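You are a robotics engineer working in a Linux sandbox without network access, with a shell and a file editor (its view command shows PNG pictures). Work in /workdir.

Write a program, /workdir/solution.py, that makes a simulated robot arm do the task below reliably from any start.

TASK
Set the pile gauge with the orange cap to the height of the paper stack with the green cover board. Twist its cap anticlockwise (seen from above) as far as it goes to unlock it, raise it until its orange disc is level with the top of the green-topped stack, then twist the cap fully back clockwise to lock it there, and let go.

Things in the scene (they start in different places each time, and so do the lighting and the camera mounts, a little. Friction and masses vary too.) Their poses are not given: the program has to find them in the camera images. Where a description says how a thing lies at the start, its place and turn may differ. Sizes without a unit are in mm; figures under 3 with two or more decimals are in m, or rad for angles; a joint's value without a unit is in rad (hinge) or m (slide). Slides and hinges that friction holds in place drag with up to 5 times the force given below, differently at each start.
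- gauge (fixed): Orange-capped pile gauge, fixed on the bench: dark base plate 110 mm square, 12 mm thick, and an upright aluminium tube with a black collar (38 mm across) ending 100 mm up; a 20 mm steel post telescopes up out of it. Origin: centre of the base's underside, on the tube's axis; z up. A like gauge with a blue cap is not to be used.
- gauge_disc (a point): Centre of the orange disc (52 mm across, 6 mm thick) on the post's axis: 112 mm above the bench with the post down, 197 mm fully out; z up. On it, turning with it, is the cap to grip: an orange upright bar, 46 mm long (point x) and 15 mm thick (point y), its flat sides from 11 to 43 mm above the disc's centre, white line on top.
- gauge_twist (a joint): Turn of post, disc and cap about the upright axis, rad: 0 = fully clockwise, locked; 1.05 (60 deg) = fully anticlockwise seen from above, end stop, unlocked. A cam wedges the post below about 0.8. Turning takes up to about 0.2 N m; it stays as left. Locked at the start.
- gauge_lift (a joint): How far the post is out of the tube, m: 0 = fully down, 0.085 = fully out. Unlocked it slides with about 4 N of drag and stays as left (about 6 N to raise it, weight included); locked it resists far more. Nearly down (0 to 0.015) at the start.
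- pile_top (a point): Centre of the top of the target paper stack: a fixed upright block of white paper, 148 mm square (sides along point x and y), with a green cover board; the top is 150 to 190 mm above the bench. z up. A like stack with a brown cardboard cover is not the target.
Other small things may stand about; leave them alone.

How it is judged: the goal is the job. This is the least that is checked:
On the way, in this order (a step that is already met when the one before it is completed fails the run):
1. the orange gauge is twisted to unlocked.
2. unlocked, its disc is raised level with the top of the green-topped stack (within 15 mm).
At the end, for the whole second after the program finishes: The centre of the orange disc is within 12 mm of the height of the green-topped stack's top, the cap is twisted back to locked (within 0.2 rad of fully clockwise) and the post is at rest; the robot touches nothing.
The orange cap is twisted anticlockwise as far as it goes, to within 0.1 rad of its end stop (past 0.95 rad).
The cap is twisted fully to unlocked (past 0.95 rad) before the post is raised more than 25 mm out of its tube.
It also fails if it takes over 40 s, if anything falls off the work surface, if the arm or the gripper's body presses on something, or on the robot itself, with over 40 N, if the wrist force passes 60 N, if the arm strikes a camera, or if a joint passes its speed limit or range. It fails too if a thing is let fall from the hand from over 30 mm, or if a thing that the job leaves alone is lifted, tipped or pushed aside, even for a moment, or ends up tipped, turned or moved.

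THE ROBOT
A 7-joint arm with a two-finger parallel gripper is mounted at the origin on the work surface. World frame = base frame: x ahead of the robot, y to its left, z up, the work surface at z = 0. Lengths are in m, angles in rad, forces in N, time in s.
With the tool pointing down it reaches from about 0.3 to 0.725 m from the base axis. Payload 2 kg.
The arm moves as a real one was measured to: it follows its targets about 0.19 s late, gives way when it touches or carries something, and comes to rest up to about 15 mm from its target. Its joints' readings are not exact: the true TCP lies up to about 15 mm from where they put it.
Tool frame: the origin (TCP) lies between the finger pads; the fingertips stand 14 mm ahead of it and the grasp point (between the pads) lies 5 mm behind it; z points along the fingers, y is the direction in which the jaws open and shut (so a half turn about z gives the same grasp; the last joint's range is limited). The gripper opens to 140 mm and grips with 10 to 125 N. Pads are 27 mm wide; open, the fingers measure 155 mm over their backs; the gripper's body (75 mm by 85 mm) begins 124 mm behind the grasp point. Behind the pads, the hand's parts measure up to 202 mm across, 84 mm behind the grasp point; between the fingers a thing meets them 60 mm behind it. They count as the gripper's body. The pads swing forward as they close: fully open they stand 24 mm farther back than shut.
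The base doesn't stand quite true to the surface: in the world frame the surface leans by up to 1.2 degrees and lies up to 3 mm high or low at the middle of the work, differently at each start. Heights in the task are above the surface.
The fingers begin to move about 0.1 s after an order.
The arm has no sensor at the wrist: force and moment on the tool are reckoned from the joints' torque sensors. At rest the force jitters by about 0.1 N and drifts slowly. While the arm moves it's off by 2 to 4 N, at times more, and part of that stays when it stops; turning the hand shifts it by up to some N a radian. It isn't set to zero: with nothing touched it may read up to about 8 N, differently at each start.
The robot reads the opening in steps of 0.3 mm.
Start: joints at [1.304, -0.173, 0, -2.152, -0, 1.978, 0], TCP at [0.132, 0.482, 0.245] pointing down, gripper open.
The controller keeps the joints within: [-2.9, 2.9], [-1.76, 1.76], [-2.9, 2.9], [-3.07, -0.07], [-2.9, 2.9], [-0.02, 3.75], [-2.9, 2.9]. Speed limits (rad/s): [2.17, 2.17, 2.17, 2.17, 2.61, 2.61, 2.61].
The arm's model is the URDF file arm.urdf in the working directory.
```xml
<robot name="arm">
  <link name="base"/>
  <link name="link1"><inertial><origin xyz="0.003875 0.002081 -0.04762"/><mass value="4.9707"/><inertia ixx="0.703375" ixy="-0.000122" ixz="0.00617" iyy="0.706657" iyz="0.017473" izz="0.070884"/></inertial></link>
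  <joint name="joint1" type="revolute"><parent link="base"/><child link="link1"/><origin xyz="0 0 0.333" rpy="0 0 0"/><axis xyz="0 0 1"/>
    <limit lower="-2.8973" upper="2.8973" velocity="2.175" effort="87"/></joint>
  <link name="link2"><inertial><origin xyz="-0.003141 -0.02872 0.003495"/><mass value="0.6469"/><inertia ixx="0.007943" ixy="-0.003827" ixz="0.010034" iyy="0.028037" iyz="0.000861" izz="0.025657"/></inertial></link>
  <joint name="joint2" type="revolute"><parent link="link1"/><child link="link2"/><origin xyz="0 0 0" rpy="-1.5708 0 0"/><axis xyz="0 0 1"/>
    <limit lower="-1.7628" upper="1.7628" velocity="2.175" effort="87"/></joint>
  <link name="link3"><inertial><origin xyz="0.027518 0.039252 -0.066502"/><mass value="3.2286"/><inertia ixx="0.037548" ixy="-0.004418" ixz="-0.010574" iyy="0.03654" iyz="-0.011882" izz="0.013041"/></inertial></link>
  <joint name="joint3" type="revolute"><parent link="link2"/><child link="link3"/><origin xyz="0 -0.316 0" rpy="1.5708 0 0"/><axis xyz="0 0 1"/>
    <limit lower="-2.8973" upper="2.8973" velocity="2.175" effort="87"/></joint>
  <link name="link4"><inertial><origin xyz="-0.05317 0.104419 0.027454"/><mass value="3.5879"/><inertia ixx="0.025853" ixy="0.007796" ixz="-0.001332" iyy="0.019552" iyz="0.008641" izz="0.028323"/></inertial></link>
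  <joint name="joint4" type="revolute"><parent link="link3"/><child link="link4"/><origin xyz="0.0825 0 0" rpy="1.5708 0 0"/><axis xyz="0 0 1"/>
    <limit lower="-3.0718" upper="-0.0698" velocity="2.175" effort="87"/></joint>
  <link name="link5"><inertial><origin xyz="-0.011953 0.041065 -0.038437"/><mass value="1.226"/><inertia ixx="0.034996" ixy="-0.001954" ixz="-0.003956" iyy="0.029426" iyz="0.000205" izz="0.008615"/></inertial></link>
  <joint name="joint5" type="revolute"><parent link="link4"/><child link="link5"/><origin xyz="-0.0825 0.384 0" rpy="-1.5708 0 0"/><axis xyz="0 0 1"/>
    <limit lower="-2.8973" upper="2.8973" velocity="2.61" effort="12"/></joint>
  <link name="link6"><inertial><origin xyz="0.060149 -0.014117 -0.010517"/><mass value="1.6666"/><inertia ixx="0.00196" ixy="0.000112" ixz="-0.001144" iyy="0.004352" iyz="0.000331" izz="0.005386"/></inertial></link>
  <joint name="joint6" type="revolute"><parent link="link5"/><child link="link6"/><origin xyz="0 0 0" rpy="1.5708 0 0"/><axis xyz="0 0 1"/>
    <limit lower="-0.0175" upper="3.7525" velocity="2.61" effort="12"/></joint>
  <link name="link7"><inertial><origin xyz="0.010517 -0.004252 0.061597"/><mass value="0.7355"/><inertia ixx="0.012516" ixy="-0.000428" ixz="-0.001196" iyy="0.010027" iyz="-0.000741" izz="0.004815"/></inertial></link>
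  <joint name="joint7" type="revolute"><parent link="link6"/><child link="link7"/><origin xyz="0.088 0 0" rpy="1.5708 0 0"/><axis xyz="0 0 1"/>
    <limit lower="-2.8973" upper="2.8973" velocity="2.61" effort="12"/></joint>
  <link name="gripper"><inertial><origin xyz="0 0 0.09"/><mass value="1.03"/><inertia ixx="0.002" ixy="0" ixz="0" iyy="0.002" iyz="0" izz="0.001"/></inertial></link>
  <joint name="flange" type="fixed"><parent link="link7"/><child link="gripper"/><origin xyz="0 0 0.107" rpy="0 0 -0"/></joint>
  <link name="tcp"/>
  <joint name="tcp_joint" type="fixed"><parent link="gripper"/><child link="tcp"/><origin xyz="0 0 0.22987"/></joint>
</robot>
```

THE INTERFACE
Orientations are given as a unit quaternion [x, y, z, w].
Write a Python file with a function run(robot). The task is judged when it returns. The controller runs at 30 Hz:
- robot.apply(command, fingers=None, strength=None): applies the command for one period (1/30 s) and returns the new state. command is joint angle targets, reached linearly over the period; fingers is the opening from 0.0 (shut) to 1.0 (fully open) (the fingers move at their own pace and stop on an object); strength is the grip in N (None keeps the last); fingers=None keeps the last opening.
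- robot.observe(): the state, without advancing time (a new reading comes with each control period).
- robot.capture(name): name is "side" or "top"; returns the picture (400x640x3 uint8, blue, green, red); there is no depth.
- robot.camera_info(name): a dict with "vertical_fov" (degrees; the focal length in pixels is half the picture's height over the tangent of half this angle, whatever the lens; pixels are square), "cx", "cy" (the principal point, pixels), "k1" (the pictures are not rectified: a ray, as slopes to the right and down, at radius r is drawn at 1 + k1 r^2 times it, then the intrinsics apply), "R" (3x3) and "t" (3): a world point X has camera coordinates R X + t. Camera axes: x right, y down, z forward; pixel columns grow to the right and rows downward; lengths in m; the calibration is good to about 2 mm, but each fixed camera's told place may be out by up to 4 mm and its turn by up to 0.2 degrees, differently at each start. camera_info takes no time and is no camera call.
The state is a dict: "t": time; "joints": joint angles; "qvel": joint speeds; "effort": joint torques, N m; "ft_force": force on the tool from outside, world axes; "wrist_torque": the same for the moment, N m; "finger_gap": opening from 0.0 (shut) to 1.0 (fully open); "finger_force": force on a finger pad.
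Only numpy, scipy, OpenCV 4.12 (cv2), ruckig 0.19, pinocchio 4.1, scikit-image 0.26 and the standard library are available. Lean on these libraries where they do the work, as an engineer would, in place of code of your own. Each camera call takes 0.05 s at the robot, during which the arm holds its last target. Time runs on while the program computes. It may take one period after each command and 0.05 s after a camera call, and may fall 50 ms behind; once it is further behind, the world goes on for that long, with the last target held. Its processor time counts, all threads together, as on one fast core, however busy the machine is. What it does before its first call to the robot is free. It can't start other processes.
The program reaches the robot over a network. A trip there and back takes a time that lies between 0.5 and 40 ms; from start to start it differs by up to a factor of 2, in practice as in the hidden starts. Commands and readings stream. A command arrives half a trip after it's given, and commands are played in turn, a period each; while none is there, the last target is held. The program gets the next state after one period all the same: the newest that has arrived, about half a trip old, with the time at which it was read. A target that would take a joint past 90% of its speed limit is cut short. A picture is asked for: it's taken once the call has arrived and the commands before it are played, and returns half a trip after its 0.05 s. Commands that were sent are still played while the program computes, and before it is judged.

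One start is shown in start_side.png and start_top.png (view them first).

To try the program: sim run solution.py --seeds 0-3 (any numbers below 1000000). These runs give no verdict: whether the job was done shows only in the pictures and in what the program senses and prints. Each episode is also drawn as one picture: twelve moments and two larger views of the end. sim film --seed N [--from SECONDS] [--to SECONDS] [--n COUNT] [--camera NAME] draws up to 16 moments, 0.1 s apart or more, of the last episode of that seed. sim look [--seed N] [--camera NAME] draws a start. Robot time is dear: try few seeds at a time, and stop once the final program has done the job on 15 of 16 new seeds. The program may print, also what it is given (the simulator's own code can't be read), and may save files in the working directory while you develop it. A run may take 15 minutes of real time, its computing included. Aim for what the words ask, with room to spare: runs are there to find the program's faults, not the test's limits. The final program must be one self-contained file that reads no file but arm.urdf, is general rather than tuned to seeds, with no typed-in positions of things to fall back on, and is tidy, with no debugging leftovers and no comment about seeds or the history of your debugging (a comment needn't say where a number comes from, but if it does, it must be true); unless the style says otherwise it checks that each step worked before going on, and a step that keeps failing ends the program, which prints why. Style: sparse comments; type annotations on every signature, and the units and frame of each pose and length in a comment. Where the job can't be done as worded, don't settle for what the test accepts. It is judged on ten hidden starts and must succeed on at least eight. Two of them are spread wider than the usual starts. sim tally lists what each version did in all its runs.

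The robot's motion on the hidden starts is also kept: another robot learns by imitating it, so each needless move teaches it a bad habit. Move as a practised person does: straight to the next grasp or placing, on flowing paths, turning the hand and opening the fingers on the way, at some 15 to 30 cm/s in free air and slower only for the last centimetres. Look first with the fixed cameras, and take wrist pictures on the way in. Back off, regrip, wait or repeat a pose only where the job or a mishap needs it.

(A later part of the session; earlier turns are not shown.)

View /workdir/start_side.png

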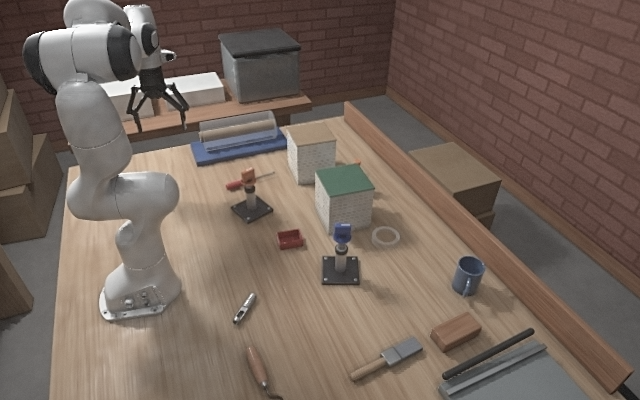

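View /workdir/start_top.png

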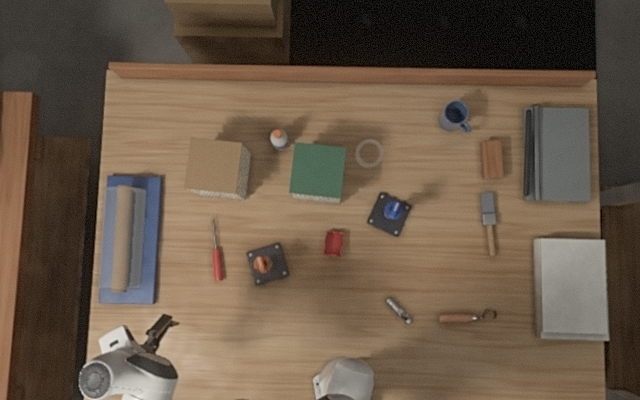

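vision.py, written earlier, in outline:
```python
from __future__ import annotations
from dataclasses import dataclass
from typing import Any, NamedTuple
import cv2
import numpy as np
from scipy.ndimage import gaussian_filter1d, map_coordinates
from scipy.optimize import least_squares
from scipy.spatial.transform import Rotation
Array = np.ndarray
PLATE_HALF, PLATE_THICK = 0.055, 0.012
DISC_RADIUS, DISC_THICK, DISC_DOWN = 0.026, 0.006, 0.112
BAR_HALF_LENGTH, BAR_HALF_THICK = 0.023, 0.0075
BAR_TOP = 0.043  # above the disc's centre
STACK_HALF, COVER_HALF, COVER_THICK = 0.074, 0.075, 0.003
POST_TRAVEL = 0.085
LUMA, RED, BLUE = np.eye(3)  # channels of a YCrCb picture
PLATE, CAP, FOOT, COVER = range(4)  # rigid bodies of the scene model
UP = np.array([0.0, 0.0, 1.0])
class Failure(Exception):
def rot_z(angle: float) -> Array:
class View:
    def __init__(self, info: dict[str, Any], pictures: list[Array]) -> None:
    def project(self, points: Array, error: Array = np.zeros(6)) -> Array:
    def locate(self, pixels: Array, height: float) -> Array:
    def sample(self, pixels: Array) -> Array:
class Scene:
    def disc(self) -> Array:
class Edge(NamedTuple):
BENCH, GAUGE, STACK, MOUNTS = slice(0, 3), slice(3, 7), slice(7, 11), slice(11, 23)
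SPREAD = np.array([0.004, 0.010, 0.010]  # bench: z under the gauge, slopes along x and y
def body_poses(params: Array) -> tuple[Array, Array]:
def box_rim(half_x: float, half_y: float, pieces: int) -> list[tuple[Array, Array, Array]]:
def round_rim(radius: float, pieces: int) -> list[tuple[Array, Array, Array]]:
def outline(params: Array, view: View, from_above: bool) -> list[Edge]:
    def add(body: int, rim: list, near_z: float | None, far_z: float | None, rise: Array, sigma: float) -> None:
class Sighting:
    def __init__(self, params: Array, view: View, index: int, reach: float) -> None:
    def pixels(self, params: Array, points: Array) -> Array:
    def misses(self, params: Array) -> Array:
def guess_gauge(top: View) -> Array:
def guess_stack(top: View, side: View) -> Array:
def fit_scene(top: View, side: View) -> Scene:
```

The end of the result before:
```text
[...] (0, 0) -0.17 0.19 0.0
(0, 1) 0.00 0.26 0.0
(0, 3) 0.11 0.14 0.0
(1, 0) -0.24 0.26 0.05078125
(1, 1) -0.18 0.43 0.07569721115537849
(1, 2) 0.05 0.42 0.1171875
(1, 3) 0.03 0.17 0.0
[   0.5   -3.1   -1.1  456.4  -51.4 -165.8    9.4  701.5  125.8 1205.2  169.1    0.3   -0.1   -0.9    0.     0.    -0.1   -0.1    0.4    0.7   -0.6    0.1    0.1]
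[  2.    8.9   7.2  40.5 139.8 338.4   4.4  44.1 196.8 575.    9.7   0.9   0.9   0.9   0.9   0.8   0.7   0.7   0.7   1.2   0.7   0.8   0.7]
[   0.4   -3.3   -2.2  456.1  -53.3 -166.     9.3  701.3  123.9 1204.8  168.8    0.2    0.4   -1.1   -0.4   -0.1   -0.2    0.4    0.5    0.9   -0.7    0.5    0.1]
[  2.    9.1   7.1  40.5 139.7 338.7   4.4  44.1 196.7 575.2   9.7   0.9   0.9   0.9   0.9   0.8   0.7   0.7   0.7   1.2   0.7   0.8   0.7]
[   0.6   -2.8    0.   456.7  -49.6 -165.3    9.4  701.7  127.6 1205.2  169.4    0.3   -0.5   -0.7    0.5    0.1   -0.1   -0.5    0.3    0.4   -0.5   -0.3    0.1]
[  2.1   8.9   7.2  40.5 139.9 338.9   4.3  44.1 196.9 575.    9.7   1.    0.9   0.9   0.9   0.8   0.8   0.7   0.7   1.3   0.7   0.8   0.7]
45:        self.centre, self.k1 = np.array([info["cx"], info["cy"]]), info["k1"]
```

```bash
cd /workdir; cat > probe_tail.py <<'E'

import pinocchio as pin, pickle, time
from scipy.interpolate import BSpline
model=pin.buildModelFromUrdf('arm.urdf');data=model.createData();TCP=model.getFrameId('tcp')
def fk(q):
    pin.framesForwardKinematics(model,data,q);return data.oMf[TCP].copy()
def ik(q,p,R):
    q=q.copy()
    for _ in range(3):
        M=fk(q);J=pin.computeFrameJacobian(model,data,q,TCP,pin.LOCAL_WORLD_ALIGNED)
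        e=np.r_[p-M.translation,pin.log3(R@M.rotation.T)]
        q+=np.linalg.solve(np.vstack([J,np.eye(7)[2]]),np.r_[e,-q[2]])
    return q
def run(robot):
    top=View(robot.camera_info('top'),[robot.capture('top')]);side=View(robot.camera_info('side'),[robot.capture('side')])
    sc=fit_scene(top,side);st=robot.observe();q=st['joints'].copy();log=[];pics=[]
    p0=fk(q).translation;y0=q[0]-q[6];yaw=(sc.yaw+np.pi/2)%np.pi-np.pi/2
    g=sc.disc+[0,0,0.032]
    def go(p,y,f,s=None,tag=''):
        nonlocal q,st
        q=ik(q,p,rot_z(y)@np.diag([1,-1,-1.]));st=robot.apply(q,f,s)
        log.append(dict(st,p=p.copy(),y=y,q=q.copy(),tag=tag,m=fk(st['joints']).translation))
    def pic(): pics.append((len(log),robot.capture('side'),robot.capture('top')))
    c=np.array([p0,[*(p0*.85+g*.15)[:2],.3],[*(p0*.5+g*.5)[:2]*1.1,.3],[*(p0*.1+g*.9)[:2],.3],[*g[:2],.29],g+[0,0,.05],g])
    B=BSpline([0]*4+[.25,.5,.75]+[1]*4,c,3);u=np.linspace(0,1,300);L=np.r_[0,np.cumsum(np.linalg.norm(np.diff(B(u),axis=0),axis=1))]
    n=int(L[-1]/0.17*30)
    for i in range(n+1):
        x=i/n;s=x**3*(10-15*x+6*x*x);w=min(1,s/.85);w=w*w*(3-2*w)
        go(B(np.interp(s*L[-1],L,u)),y0+(yaw-y0)*w,0.45,tag='app')
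    for i in range(25): go(g,yaw,.45,tag='rest')
    pic()
    d=g-log[-1]['m']
    for i in range(30): go(g+d*min(1,i/8),yaw,.45,tag='fix')
    pic();g=g+d
    for i in range(45): go(g,yaw,0,15,tag='close')
    pic()
    for ax in range(2):
      for i in range(60): go(g+rot_z(yaw)[:,ax]*0.005*np.sin(i/60*2*np.pi),yaw,0,60,tag='w%d'%ax)
    for i in range(30): go(g,yaw,.45,tag='open')
    pickle.dump(dict(log=log,pics=pics,sc=sc.__dict__,params=DBG['params'],info={c:robot.camera_info(c) for c in('side','top')}),open(f'data/p{time.time_ns()}.pkl','wb'))
    print(sc)
E
cat vision.py probe_tail.py > probe.py; sim run probe.py --seeds 0-2
cat > pl.py <<'E'
import pickle,glob,numpy as np,cv2
import vision as V
np.set_printoptions(precision=1,suppress=True,linewidth=200)
o=[]
for k,f in enumerate(sorted(glob.glob('data/p*.pkl'))):
    d=pickle.load(open(f,'rb'));L=d['log'];R=V.rot_z(L[-1]['y'])
    print(f)
    for i,l in enumerate(L):
        if i%(12 if l['tag']=='app' else 5)==0 and k<2: print(l['tag'],'%.2f'%l['t'],(l['p']-L[-1]['p'])@R*1e3,(l['m']-L[-1]['p'])@R*1e3,'F',l['ft_force']@R,'Mz %.2f gap %.1f ff %.1f'%(l['wrist_torque'][2],l['finger_gap']*140,l['finger_force']),(l['joints']-l['q'])*1e3)
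    row=[]
    for i,s,t in d['pics']:
        v=V.View(d['info']['side'],[s]);c=v.project(L[i-1]['m']).astype(int)
        im=cv2.resize(s[c[1]-60:c[1]+40,c[0]-50:c[0]+50],None,fx=5,fy=5,interpolation=cv2.INTER_CUBIC);cv2.circle(im,tuple(((v.project(L[i-1]['m'])-c+[50.5,60.5])*5).astype(int)),3,(0,255,0),-1);row.append(im)
    row.append(cv2.resize(t[100:400,180:480],(500,500)))
    o.append(np.hstack(row))
cv2.imwrite('z.png',np.vstack(o))
E
python pl.py
```

View /workdir/z.png

```text
seed 0: ran (15.04 s, 0.15 s of it while the program computed)
  peaks (forces smoothed over 0.04 s; joint_speed as a share of its limit): {'wrist_N': 9.34, 'joint_speed': 0.38}
  printed:
    Scene(gauge=array([ 4.84284105e-01, -1.02927729e-01, -3.09407786e-04]), normal=array([ 0.00239207, -0.00315446,  0.99999216]), yaw=np.float64(-0.30815967914699743), lift=np.float64(0.011808444505241343), stack=array([ 7.51982042e-01,  6.66093812e-02, -4.14961273e-04]), stack_height=np.float64(0.1554071827033545))
seed 1: ran (15.07 s, 0.06 s of it while the program computed)
  peaks (forces smoothed over 0.04 s; joint_speed as a share of its limit): {'wrist_N': 13.39, 'joint_speed': 0.42}
  printed:
    Scene(gauge=array([ 0.43745821, -0.14907867, -0.00286355]), normal=array([0.00543487, 0.00550263, 0.99997009]), yaw=np.float64(0.5375273792603934), lift=np.float64(0.007203163576654299), stack=array([ 0.63404707,  0.41702577, -0.00704717]), stack_height=np.float64(0.1766025081135135))
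seed 2: ran (14.19 s, 0.05 s of it while the program computed)
  peaks (forces smoothed over 0.04 s; joint_speed as a share of its limit): {'wrist_N': 7.02, 'joint_speed': 0.34}
  printed:
    Scene(gauge=array([0.47899146, 0.05960312, 0.00445636]), normal=array([-5.23677479e-04, -6.03602058e-03,  9.99981646e-01]), yaw=np.float64(-0.49161694742281054), lift=np.float64(0.008847784817488144), stack=array([0.67301283, 0.30072329, 0.0060134 ]), stack_height=np.float64(0.15908094068051828))
seed 0 drawn, picture: /workdir/pics/film_19_0.png
seed 1 drawn, picture: /workdir/pics/film_19_1.png
seed 2 drawn, picture: /workdir/pics/film_19_2.png
3 run
data/p1799215168363844385.pkl
app 0.21 [-507.1  207.8   90.1] [-507.1  207.8   90.1] F [-0.2 -0.1 -3.1] Mz -0.01 gap 139.9 ff 0.0 [ 0.2 -1.1 -0.2 -1.4  0.   1.5  0.2]
app 0.61 [-502.5  205.9   93.3] [-506.8  207.8   90.1] F [-0.2  0.1 -3.1] Mz 0.01 gap 63.7 ff 0.0 [ 8.4  9.4 -0.9  1.4  0.   9.1  7.8]
app 1.01 [-474.6  195.4  109.7] [-494.8  208.3   94.1] F [-1.4 -0.3 -3.5] Mz -0.04 gap 63.0 ff 0.0 [37.4 55.6 -1.7 17.   0.  40.7 30.4]
app 1.41 [-409.1  175.1  132.7] [-447.1  196.7  119.3] F [-0.9  0.7 -3.7] Mz 0.06 gap 63.0 ff 0.0 [81.7 78.2 -4.  41.6  0.  36.9 -5.8]
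app 1.81 [-307.9  146.6  144. ] [-356.2  172.4  139.5] F [-1.7 -2.2 -4.9] Mz -0.20 gap 63.0 ff 0.0 [ 124.2   57.    -8.9   40.1    0.    18.4 -124.4]
app 2.21 [-191.6  101.8  144.4] [-241.4  134.6  143.1] F [-2.9 -1.3 -2.6] Mz -0.23 gap 63.0 ff 0.0 [ 144.2   26.4  -10.6   19.4    0.    10.1 -177.2]
app 2.61 [-83.6  41.2 143.1] [-128.9   72.1  142.6] F [-2.1 -2.4 -3.3] Mz -0.25 gap 63.0 ff 0.0 [ 132.6  -20.9  -11.1  -20.8    0.     2.  -110.5]
app 3.01 [ -7.    0.4 106.3] [-40.3   5.  135.9] F [-2.7 -3.4 -2.8] Mz -0.25 gap 63.0 ff 0.0 [ 61.2 -84.3 -11.1  -6.2   0.  -77.6 -15.9]
app 3.41 [-1.4 -1.9 37.5] [-2.  -3.4 68.3] F [-0.1 -1.4 -1.7] Mz -0.02 gap 63.0 ff 0.0 [  8.2 -22.5 -10.9  60.5   0.  -93.1  -5.5]
app 3.81 [-1.3 -1.9  6.4] [-2.5 -3.8 17.7] F [-2.2 -3.2  0.3] Mz -0.15 gap 63.0 ff 0.0 [  8.4  -6.3 -10.8  27.9   0.  -49.5  -5.2]
rest 4.21 [-1.3 -1.9  1.8] [-2.8 -4.   3.8] F [-1.4 -3.1  0.8] Mz -0.09 gap 63.0 ff 0.0 [  8.4   2.8 -10.8  12.1   0.  -23.6  -5.2]
rest 4.38 [-1.3 -1.9  1.8] [-2.7 -3.9  3.5] F [-0.9 -2.8  1. ] Mz -0.05 gap 63.0 ff 0.0 [  8.4   3.1 -10.8  11.6   0.  -22.3  -5.2]
rest 4.54 [-1.3 -1.9  1.8] [-2.6 -3.9  3.5] F [-0.8 -2.7  1.1] Mz -0.05 gap 63.0 ff 0.0 [  8.4   3.1 -10.8  11.6   0.  -22.1  -5.2]
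rest 4.71 [-1.3 -1.9  1.8] [-2.6 -3.9  3.5] F [-0.9 -2.7  1.2] Mz -0.05 gap 63.0 ff 0.0 [  8.4   3.1 -10.8  11.6   0.  -22.1  -5.2]
rest 4.88 [-1.3 -1.9  1.8] [-2.6 -3.9  3.5] F [-0.8 -2.7  1.1] Mz -0.05 gap 63.0 ff 0.0 [  8.4   3.1 -10.8  11.6   0.  -22.1  -5.2]
fix 5.17 [-1.3 -1.9  1.8] [-2.6 -3.9  3.5] F [-0.8 -2.6  1.1] Mz -0.05 gap 63.0 ff 0.0 [  8.4   3.1 -10.8  11.6   0.  -22.1  -5.2]
fix 5.33 [-0.5 -0.7  0.7] [-2.6 -3.8  3.5] F [-0.9 -2.7  1.2] Mz -0.07 gap 63.0 ff 0.0 [  7.3  -2.3 -10.8   8.7   0.  -24.4  -6.3]
fix 5.50 [0. 0. 0.] [-2.1 -3.5  3.2] F [-1.5 -2.9  1.3] Mz -0.10 gap 63.0 ff 0.0 [  6.7  -4.5 -10.8   6.9   0.  -23.7  -7. ]
fix 5.67 [0. 0. 0.] [-1.8 -3.2  2.1] F [-1.6 -2.9  1.2] Mz -0.11 gap 63.0 ff 0.0 [  6.7  -1.9 -10.5   6.9   0.  -21.   -7. ]
fix 5.83 [0. 0. 0.] [-1.8 -3.1  1.6] F [-1.5 -3.1  1.7] Mz -0.10 gap 63.0 ff 0.0 [  6.7  -0.7 -10.5   6.9   0.  -20.3  -7. ]
fix 6.00 [0. 0. 0.] [-1.8 -3.1  1.6] F [-1.6 -3.   1.7] Mz -0.10 gap 63.0 ff 0.0 [  6.7  -0.6 -10.5   6.9   0.  -20.2  -7. ]
close 6.29 [0. 0. 0.] [-1.8 -3.1  1.6] F [-1.6 -3.   1.7] Mz -0.10 gap 63.0 ff 0.0 [  6.7  -0.6 -10.5   6.9   0.  -20.2  -7. ]
close 6.46 [0. 0. 0.] [-1.8 -3.1  1.6] F [-1.6 -3.1  1.6] Mz -0.11 gap 42.9 ff 0.0 [  6.7  -0.6 -10.5   6.9   0.  -20.1  -7. ]
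close 6.62 [0. 0. 0.] [-1.5 -4.2  1.6] F [-5.7 -2.5  4.7] Mz -0.39 gap 14.5 ff 16.6 [  5.3  -1.  -10.5   6.5  -1.5 -21.1  -6.8]
close 6.79 [0. 0. 0.] [-1.6 -4.1  1.6] F [-4.  -4.4  4. ] Mz -0.35 gap 14.5 ff 17.0 [  5.2  -1.  -10.    6.5  -1.5 -21.1  -6.9]
close 6.96 [0. 0. 0.] [-1.6 -4.1  1.6] F [-4.  -4.4  4.1] Mz -0.35 gap 14.5 ff 17.0 [  5.2  -1.  -10.    6.5  -1.5 -21.1  -6.9]
close 7.12 [0. 0. 0.] [-1.6 -4.1  1.6] F [-4.  -4.4  4. ] Mz -0.35 gap 14.5 ff 17.0 [  5.2  -1.  -10.    6.5  -1.5 -21.1  -6.8]
close 7.29 [0. 0. 0.] [-1.6 -4.1  1.6] F [-4.1 -4.5  4.1] Mz -0.35 gap 14.5 ff 17.0 [  5.2  -1.  -10.    6.5  -1.5 -21.1  -6.9]
close 7.46 [0. 0. 0.] [-1.6 -4.1  1.6] F [-4.1 -4.4  4.1] Mz -0.36 gap 14.5 ff 17.0 [  5.2  -1.  -10.    6.5  -1.5 -21.1  -6.8]
close 7.62 [0. 0. 0.] [-1.6 -4.1  1.6] F [-4.2 -4.4  4.1] Mz -0.35 gap 14.5 ff 17.0 [  5.2  -1.  -10.    6.5  -1.5 -21.1  -6.9]
w0 7.92 [0. 0. 0.] [-1.6 -4.1  1.6] F [-5.1 -6.7  5. ] Mz -0.34 gap 12.2 ff 67.5 [  5.1  -1.2 -10.    6.5  -1.5 -21.1  -6.8]
w0 8.08 [2.5 0.  0. ] [-1.6 -4.2  1.6] F [-5.7 -5.5  5.5] Mz -0.34 gap 12.2 ff 67.5 [  7.8  -7.2 -10.   -0.2  -1.5 -20.4  -3.9]
w0 8.25 [ 4.3 -0.   0. ] [-1.5 -4.2  1.6] F [-5.9 -5.3  5.4] Mz -0.33 gap 12.2 ff 67.5 [  9.9 -11.5 -10.   -5.1  -1.5 -19.9  -1.7]
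w0 8.42 [ 5. -0.  0.] [-1.5 -4.2  1.6] F [-6.1 -5.   5.4] Mz -0.31 gap 12.2 ff 67.5 [ 10.7 -13.1 -10.   -6.9  -1.5 -19.7  -0.9]
w0 8.58 [ 4.3 -0.   0. ] [-1.5 -4.2  1.6] F [-6.1 -5.   5.4] Mz -0.31 gap 12.2 ff 67.5 [  9.9 -11.5 -10.   -5.1  -1.5 -19.9  -1.7]
w0 8.75 [2.5 0.  0. ] [-1.5 -4.2  1.6] F [-6.1 -5.   5.3] Mz -0.31 gap 12.2 ff 67.5 [  7.7  -7.2 -10.   -0.2  -1.5 -20.4  -3.9]
w0 8.92 [0. 0. 0.] [-1.5 -4.2  1.6] F [-6.  -5.   5.4] Mz -0.30 gap 12.2 ff 67.5 [  4.8  -1.2 -10.    6.5  -1.5 -21.1  -6.8]
w0 9.08 [-2.5 -0.   0. ] [-1.5 -4.2  1.6] F [-5.9 -5.1  5.3] Mz -0.31 gap 12.2 ff 67.5 [  1.8   4.8  -9.9  13.1  -1.5 -21.8  -9.8]
w0 9.25 [-4.3  0.   0. ] [-1.6 -4.2  1.6] F [-5.1 -5.3  5.4] Mz -0.33 gap 12.2 ff 67.5 [ -0.4   9.   -9.9  17.8  -1.5 -22.2 -12. ]
w0 9.42 [-5.  0.  0.] [-1.7 -4.2  1.6] F [-4.2 -5.1  4.8] Mz -0.34 gap 12.2 ff 67.5 [ -1.3  10.5  -9.8  19.3  -1.5 -22.4 -12.8]
w0 9.58 [-4.3  0.   0. ] [-1.7 -4.2  1.6] F [-4.1 -5.   4.7] Mz -0.34 gap 12.2 ff 67.5 [ -0.4   8.9  -9.8  17.6  -1.5 -22.2 -12. ]
w0 9.75 [-2.5 -0.   0. ] [-1.7 -4.2  1.6] F [-4.1 -5.   4.8] Mz -0.34 gap 12.2 ff 67.5 [  1.8   4.5  -9.8  12.7  -1.5 -21.8  -9.8]
w1 9.92 [0. 0. 0.] [-1.7 -4.2  1.6] F [-4.1 -5.1  4.7] Mz -0.34 gap 12.2 ff 67.5 [  4.7  -1.4  -9.8   6.1  -1.5 -21.1  -6.8]
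w1 10.08 [0.  2.5 0. ] [-1.7 -4.2  1.6] F [-4.1 -5.   4.7] Mz -0.35 gap 12.2 ff 67.5 [  0.6  -5.7  -9.8   1.4  -1.5 -20.6 -11. ]
w1 10.25 [-0.   4.3  0. ] [-1.7 -4.2  1.6] F [-4.1 -5.1  4.7] Mz -0.34 gap 12.2 ff 67.5 [ -2.5  -8.8  -9.8  -2.   -1.5 -20.3 -14.1]
w1 10.42 [0. 5. 0.] [-1.7 -4.2  1.6] F [-3.8 -5.4  4.6] Mz -0.33 gap 12.2 ff 67.5 [ -3.6  -9.9  -9.7  -3.3  -1.5 -20.1 -15.1]
w1 10.58 [-0.   4.3  0. ] [-1.7 -4.2  1.6] F [-3.7 -5.5  4.6] Mz -0.33 gap 12.2 ff 67.5 [ -2.5  -8.8  -9.7  -2.   -1.5 -20.3 -14. ]
w1 10.75 [0.  2.5 0. ] [-1.7 -4.2  1.6] F [-3.8 -5.4  4.6] Mz -0.32 gap 12.2 ff 67.5 [  0.6  -5.7  -9.7   1.4  -1.5 -20.6 -10.9]
w1 10.92 [0. 0. 0.] [-1.7 -4.2  1.6] F [-3.7 -5.5  4.6] Mz -0.33 gap 12.2 ff 67.5 [  4.8  -1.4  -9.7   6.1  -1.5 -21.1  -6.7]
w1 11.08 [-0.  -2.5  0. ] [-1.7 -4.2  1.6] F [-4.  -5.   4.7] Mz -0.30 gap 12.2 ff 67.5 [  8.9   2.8  -9.7  10.8  -1.5 -21.6  -2.5]
w1 11.25 [ 0.  -4.3  0. ] [-1.6 -4.3  1.6] F [-4.8 -4.2  4.7] Mz -0.30 gap 12.2 ff 67.5 [ 11.9   5.8  -9.7  14.2  -1.5 -21.9   0.6]
w1 11.42 [-0. -5.  0.] [-1.6 -4.3  1.6] F [-5.  -3.7  4.9] Mz -0.30 gap 12.2 ff 67.5 [ 12.9   6.9  -9.7  15.4  -1.5 -22.    1.7]
w1 11.58 [ 0.  -4.3  0. ] [-1.6 -4.3  1.6] F [-5.1 -3.7  4.9] Mz -0.31 gap 12.2 ff 67.5 [ 11.7   5.8  -9.7  14.2  -1.5 -21.9   0.6]
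w1 11.75 [-0.  -2.5  0. ] [-1.6 -4.3  1.6] F [-5.1 -3.7  4.9] Mz -0.31 gap 12.2 ff 67.5 [  8.6   2.8  -9.7  10.8  -1.5 -21.6  -2.5]
open 11.92 [0. 0. 0.] [-1.6 -4.3  1.6] F [-5.  -3.9  4.9] Mz -0.30 gap 12.2 ff 67.5 [  4.4  -1.4  -9.7   6.1  -1.5 -21.1  -6.7]
open 12.08 [0. 0. 0.] [-1.9 -4.2  0.6] F [-0.5 -3.  -0.1] Mz -0.03 gap 32.3 ff 0.0 [  4.4   0.3  -9.    5.4  -1.5 -19.5  -6.7]
open 12.25 [0. 0. 0.] [-1.7 -3.9  0.5] F [-1.1 -2.8 -0.1] Mz -0.07 gap 63.0 ff 0.0 [  4.4   0.7  -8.7   5.4  -1.5 -18.3  -6.7]
open 12.42 [0. 0. 0.] [-1.6 -3.8  0.5] F [-1.  -2.8 -0.2] Mz -0.06 gap 63.0 ff 0.0 [  4.4   0.7  -8.7   5.4  -1.5 -18.1  -6.7]
open 12.58 [0. 0. 0.] [-1.6 -3.8  0.5] F [-1.1 -2.9 -0.2] Mz -0.06 gap 63.0 ff 0.0 [  4.4   0.7  -8.7   5.4  -1.5 -18.1  -6.7]
open 12.75 [0. 0. 0.] [-1.6 -3.8  0.5] F [-1.1 -2.9 -0.2] Mz -0.07 gap 63.0 ff 0.0 [  4.4   0.7  -8.7   5.4  -1.5 -18.1  -6.7]
data/p1799215171384017666.pkl
app 0.21 [ 60.5 701.3  99.6] [ 60.4 701.3  99.6] F [-2.1 -2.8 -0.9] Mz -0.12 gap 139.9 ff 0.0 [ 0.1 -1.1 -0.1 -1.4  0.   1.4  0.1]
app 0.61 [ 60.1 697.7 101.4] [ 60.6 701.2  99.6] F [-2.1 -2.8 -0.9] Mz -0.13 gap 63.7 ff 0.0 [ 4.9  8.2 -0.5  3.7  0.   5.6  4.8]
app 1.01 [ 58.6 675.7 111.6] [ 64.5 695.8 101.5] F [-3.1  0.1 -1. ] Mz 0.11 gap 63.0 ff 0.0 [23.7 58.1 -1.6 33.7  0.  26.5 30.7]
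app 1.41 [ 56.2 624.3 129.8] [ 65.8 661.1 117.3] F [-1.7 -1.1  0.6] Mz -0.04 gap 63.0 ff 0.0 [ 52.2 101.2  -2.9  65.9   0.   33.3  47.8]
app 1.81 [ 54.8 540.3 146.4] [ 65.8 591.4 137.8] F [-2.8  0.8 -1.9] Mz 0.11 gap 63.0 ff 0.0 [ 97.5 119.6  -5.8  80.3   0.   33.8  60.3]
app 2.21 [ 53.5 429.8 153.5] [ 65.9 489.5 151.4] F [-1.9 -0.8 -2.5] Mz -0.04 gap 63.0 ff 0.0 [151.8  99.9  -9.9  69.4   0.   24.2  74.9]
app 2.61 [ 45.8 304.9 153.9] [ 61.4 366.5 154. ] F [-2.9  0.5 -2. ] Mz 0.06 gap 63.0 ff 0.0 [184.4  41.7 -11.7  28.9   0.   11.6  88. ]
app 3.01 [ 28.1 180.  153.4] [ 39.1 239.1 153.2] F [-4.4  0.4  0.2] Mz 0.02 gap 63.0 ff 0.0 [169.8 -44.1 -11.8 -31.6   0.  -12.3  90.8]
app 3.41 [  8.2  67.8 150.2] [  9.5 126.1 150.6] F [-5.2  0.8  0.2] Mz -0.02 gap 63.0 ff 0.0 [ 123.  -122.9  -11.8  -98.5    0.   -17.7   87.2]
app 3.81 [ 0.7  6.9 97.3] [ -4.2  30.  133.5] F [-5.   1.7 -1.1] Mz 0.11 gap 63.0 ff 0.0 [ 36.3 -91.4 -11.8   6.6   0.  -88.4  39.7]
app 4.21 [ 0.4  2.7 37.5] [ 1.1  4.7 63.6] F [-5.1 -1.4 -1.6] Mz -0.21 gap 63.0 ff 0.0 [ 14.6 -19.7 -11.7  52.7   0.  -83.4  18.4]
app 4.61 [0.4 2.5 8.5] [ 0.8  5.1 20.7] F [-6.5 -0.8 -0.3] Mz -0.21 gap 63.0 ff 0.0 [ 14.8 -10.4 -11.7  26.    0.  -48.8  17.7]
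app 5.01 [0.4 2.5 2.3] [0.6 5.3 5.4] F [-6.  -1.4  0.8] Mz -0.24 gap 63.0 ff 0.0 [ 14.9   0.5 -11.7  12.5   0.  -24.3  17.6]
rest 5.21 [0.4 2.5 2.2] [0.7 5.2 4.4] F [-5.6 -1.   1.5] Mz -0.19 gap 63.0 ff 0.0 [ 14.9   2.  -11.7  11.3   0.  -21.4  17.6]
rest 5.38 [0.4 2.5 2.2] [0.7 5.1 4.5] F [-5.6 -0.8  1.5] Mz -0.19 gap 63.0 ff 0.0 [ 14.9   2.  -11.7  11.3   0.  -21.1  17.6]
rest 5.54 [0.4 2.5 2.2] [0.7 5.1 4.5] F [-5.6 -0.8  1.6] Mz -0.20 gap 63.0 ff 0.0 [ 14.8   2.  -11.7  11.3   0.  -21.   17.6]
rest 5.71 [0.4 2.5 2.2] [0.7 5.1 4.5] F [-5.7 -0.8  1.5] Mz -0.20 gap 63.0 ff 0.0 [ 14.8   2.  -11.7  11.3   0.  -21.   17.6]
rest 5.88 [0.4 2.5 2.2] [0.7 5.1 4.5] F [-5.7 -0.9  1.5] Mz -0.19 gap 63.0 ff 0.0 [ 14.8   2.  -11.7  11.3   0.  -21.   17.6]
fix 6.16 [0.2 1.6 1.4] [0.7 5.1 4.5] F [-5.7 -0.9  1.6] Mz -0.21 gap 63.0 ff 0.0 [ 16.4  -1.1 -11.7  10.4   0.  -23.2  19.2]
fix 6.33 [0. 0. 0.] [0.8 4.6 4.3] F [-6.  -0.   1.3] Mz -0.15 gap 63.0 ff 0.0 [ 18.5  -5.7 -11.7   8.8   0.  -25.3  21. ]
fix 6.49 [0. 0. 0.] [0.4 3.5 3.2] F [-5.6 -0.3  1. ] Mz -0.14 gap 63.0 ff 0.0 [ 16.3  -2.7 -11.7   8.8   0.  -21.9  18.8]
fix 6.66 [0. 0. 0.] [0.1 3.1 2.3] F [-5.  -0.   1.2] Mz -0.11 gap 63.0 ff 0.0 [ 15.1  -0.4 -11.7   8.8   0.  -20.3  17.8]
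fix 6.83 [0. 0. 0.] [0.1 3.1 2.1] F [-5.  -0.   1.4] Mz -0.11 gap 63.0 ff 0.0 [ 15.1  -0.  -11.7   8.8   0.  -20.   17.8]
fix 6.99 [0. 0. 0.] [0.1 3.  2.1] F [-4.9 -0.   1.2] Mz -0.11 gap 63.0 ff 0.0 [ 15.1  -0.  -11.7   8.8   0.  -20.   17.8]
close 7.28 [0. 0. 0.] [0.1 3.  2.1] F [-4.9 -0.2  1.2] Mz -0.12 gap 59.1 ff 0.0 [ 15.1   0.  -11.7   8.8   0.  -20.   17.8]
close 7.44 [0. 0. 0.] [  0.  -12.1   3.5] F [ -6.7 -12.4  -4.4] Mz 0.01 gap 18.1 ff 6.6 [ -0.8   4.1 -11.7   8.7 -11.3  16.7  12.1]
close 7.61 [0. 0. 0.] [  0.1 -14.3   3.6] F [-8.7 -3.9  2.4] Mz 0.02 gap 14.5 ff 18.1 [ -5.5   5.5 -10.9   9.4  -8.6  21.6   4.7]
close 7.78 [0. 0. 0.] [  0.1 -14.3   3.6] F [-8.6 -4.   2.6] Mz 0.01 gap 14.5 ff 18.1 [ -5.5   5.5 -10.9   9.4  -8.6  21.6   4.7]
close 7.94 [0. 0. 0.] [  0.1 -14.3   3.6] F [-8.6 -4.1  2.6] Mz 0.01 gap 14.5 ff 18.1 [ -5.5   5.5 -10.9   9.4  -8.6  21.6   4.7]
close 8.11 [0. 0. 0.] [  0.1 -14.3   3.6] F [-8.6 -4.1  2.6] Mz 0.01 gap 14.5 ff 18.1 [ -5.5   5.5 -10.9   9.4  -8.6  21.6   4.7]
close 8.28 [0. 0. 0.] [  0.1 -14.3   3.6] F [-8.6 -4.1  2.6] Mz 0.01 gap 14.5 ff 18.1 [ -5.5   5.5 -10.9   9.4  -8.6  21.6   4.7]
close 8.44 [0. 0. 0.] [  0.1 -14.3   3.6] F [-8.6 -4.1  2.7] Mz 0.01 gap 14.5 ff 18.1 [ -5.5   5.5 -10.9   9.4  -8.6  21.6   4.7]
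close 8.61 [0. 0. 0.] [  0.1 -14.3   3.6] F [-8.6 -4.1  2.7] Mz 0.01 gap 14.5 ff 18.1 [ -5.5   5.5 -10.9   9.4  -8.6  21.6   4.7]
w0 8.89 [ 1.5 -0.   0. ] [  0.1 -14.3   3.6] F [-9.1 -3.6  3.8] Mz -0.01 gap 12.5 ff 67.2 [ -8.    2.5 -10.9   6.3  -8.6  21.8   2.2]
w0 9.06 [ 3.7 -0.   0. ] [  0.1 -14.3   3.6] F [-9.2 -3.4  3.9] Mz -0.01 gap 12.5 ff 67.2 [-11.6  -1.7 -10.9   1.8  -8.6  22.1  -1.4]
w0 9.22 [4.9 0.  0. ] [  0.2 -14.3   3.6] F [-9.4 -3.7  3.9] Mz -0.03 gap 12.5 ff 67.2 [-13.5  -3.9 -10.9  -0.6  -8.6  22.3  -3.3]
w0 9.39 [ 4.8 -0.   0. ] [  0.2 -14.3   3.6] F [-9.5 -3.8  3.8] Mz -0.02 gap 12.5 ff 67.2 [-13.2  -3.7 -10.9  -0.3  -8.6  22.3  -3.1]
w0 9.56 [3.3 0.  0. ] [  0.2 -14.3   3.6] F [-9.5 -3.8  3.8] Mz -0.02 gap 12.5 ff 67.2 [-11.   -1.  -10.9   2.6  -8.6  22.   -0.8]
w0 9.72 [1. 0. 0.] [  0.2 -14.3   3.7] F [-9.5 -3.8  3.8] Mz -0.02 gap 12.5 ff 67.2 [ -7.2   3.4 -10.9   7.3  -8.6  21.7   3. ]
w0 9.89 [-1.5  0.   0. ] [  0.2 -14.3   3.6] F [-9.5 -3.8  3.9] Mz -0.02 gap 12.5 ff 67.2 [ -2.9   8.4 -10.9  12.6  -8.6  21.4   7.3]
w0 10.06 [-3.7  0.   0. ] [  0.1 -14.3   3.6] F [-9.  -3.3  3.8] Mz -0.01 gap 12.5 ff 67.2 [  0.6  12.5 -10.9  17.   -8.6  21.1  10.8]
w0 10.22 [-4.9 -0.   0. ] [  0.1 -14.3   3.6] F [-8.3 -2.9  3.7] Mz -0.03 gap 12.5 ff 67.2 [  2.4  14.7 -10.9  19.4  -8.6  20.9  12.6]
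w0 10.39 [-4.8  0.   0. ] [  0.1 -14.3   3.6] F [-8.  -2.8  3.7] Mz -0.03 gap 12.5 ff 67.2 [  2.1  14.5 -10.9  19.1  -8.6  20.9  12.3]
w0 10.56 [-3.3 -0.   0. ] [  0.1 -14.3   3.6] F [-8.  -2.8  3.8] Mz -0.03 gap 12.5 ff 67.2 [ -0.2  11.8 -10.9  16.3  -8.6  21.1  10. ]
w0 10.72 [-1. -0.  0.] [  0.1 -14.3   3.6] F [-8.  -2.8  3.7] Mz -0.04 gap 12.5 ff 67.2 [ -4.    7.4 -10.9  11.6  -8.6  21.4   6.1]
w1 10.89 [-0.   1.5  0. ] [  0.1 -14.3   3.6] F [-8.1 -3.   3.8] Mz -0.05 gap 12.5 ff 67.2 [ -7.9   8.9 -10.8  13.2  -8.6  21.3   2.3]
w1 11.06 [0.  3.7 0. ] [  0.1 -14.3   3.6] F [-8.6 -3.4  3.8] Mz -0.07 gap 12.5 ff 67.2 [-10.9  13.8 -10.7  18.4  -8.6  21.   -0.8]
w1 11.22 [0.  4.9 0. ] [  0.1 -14.3   3.6] F [-8.9 -3.8  3.8] Mz -0.08 gap 12.5 ff 67.2 [-12.6  16.5 -10.7  21.2  -8.6  20.8  -2.4]
w1 11.39 [0.  4.8 0. ] [  0.1 -14.3   3.6] F [-9.  -3.9  3.7] Mz -0.08 gap 12.5 ff 67.2 [-12.4  16.1 -10.6  20.9  -8.6  20.8  -2.2]
w1 11.56 [-0.   3.3  0. ] [  0.1 -14.3   3.6] F [-9.  -4.   3.7] Mz -0.08 gap 12.5 ff 67.2 [-10.4  13.  -10.6  17.5  -8.6  21.   -0.2]
w1 11.72 [-0.  1.  0.] [  0.1 -14.3   3.6] F [-9.  -3.9  3.7] Mz -0.09 gap 12.5 ff 67.2 [ -7.2   7.8 -10.7  12.   -8.6  21.4   3. ]
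w1 11.89 [ 0.  -1.5  0. ] [  0.1 -14.3   3.6] F [-9.  -4.   3.7] Mz -0.08 gap 12.5 ff 67.2 [ -3.6   1.9 -10.7   5.7  -8.6  21.8   6.6]
w1 12.06 [-0.  -3.7  0. ] [  0.1 -14.3   3.6] F [-8.8 -3.8  3.8] Mz -0.07 gap 12.5 ff 67.2 [ -0.6  -3.  -10.6   0.5  -8.6  22.1   9.6]
w1 12.22 [-0.  -4.9  0. ] [  0.1 -14.3   3.7] F [-8.4 -3.4  3.5] Mz -0.06 gap 12.5 ff 67.2 [  0.9  -5.6 -10.6  -2.4  -8.6  22.4  11.2]
w1 12.39 [-0.  -4.8  0. ] [  0.1 -14.3   3.7] F [-8.2 -3.4  3.3] Mz -0.05 gap 12.5 ff 67.2 [  0.7  -5.3 -10.7  -2.1  -8.6  22.3  11. ]
w1 12.56 [ 0.  -3.3  0. ] [  0.1 -14.3   3.7] F [-8.2 -3.3  3.4] Mz -0.05 gap 12.5 ff 67.2 [ -1.2  -2.1 -10.6   1.4  -8.6  22.1   9.1]
w1 12.72 [ 0. -1.  0.] [  0.1 -14.3   3.7] F [-8.3 -3.3  3.4] Mz -0.05 gap 12.5 ff 67.2 [ -4.4   3.1 -10.6   7.   -8.6  21.7   5.9]
open 12.89 [0. 0. 0.] [ -0.  -14.1   3.3] F [-5.4 -2.2  0.6] Mz -0.15 gap 16.8 ff 0.0 [ -5.9   5.8 -10.6   9.2  -8.6  21.5   4.4]
open 13.06 [0. 0. 0.] [-0.1 -8.2  0.5] F [-6.1 -2.2  0.6] Mz -0.33 gap 58.1 ff 0.0 [-4.9  6.6 -3.   5.1 -8.6 14.5  4.4]
open 13.22 [0. 0. 0.] [ 0.8 -6.6 -0. ] F [-6.8 -2.4  0.5] Mz -0.36 gap 63.0 ff 0.0 [-3.8  6.6 -0.3  4.1 -8.6 14.   4.4]
open 13.39 [0. 0. 0.] [ 0.8 -6.6 -0. ] F [-6.8 -2.5  0.7] Mz -0.35 gap 63.0 ff 0.0 [-3.8  6.6 -0.3  4.1 -8.6 14.   4.4]
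open 13.56 [0. 0. 0.] [ 0.8 -6.6 -0. ] F [-6.7 -2.5  0.8] Mz -0.35 gap 63.0 ff 0.0 [-3.8  6.6 -0.3  4.1 -8.6 14.   4.4]
open 13.72 [0. 0. 0.] [ 0.8 -6.6 -0. ] F [-6.6 -2.4  0.6] Mz -0.35 gap 63.0 ff 0.0 [-3.8  6.6 -0.3  4.1 -8.6 14.   4.4]
data/p1799215172953949522.pkl
```

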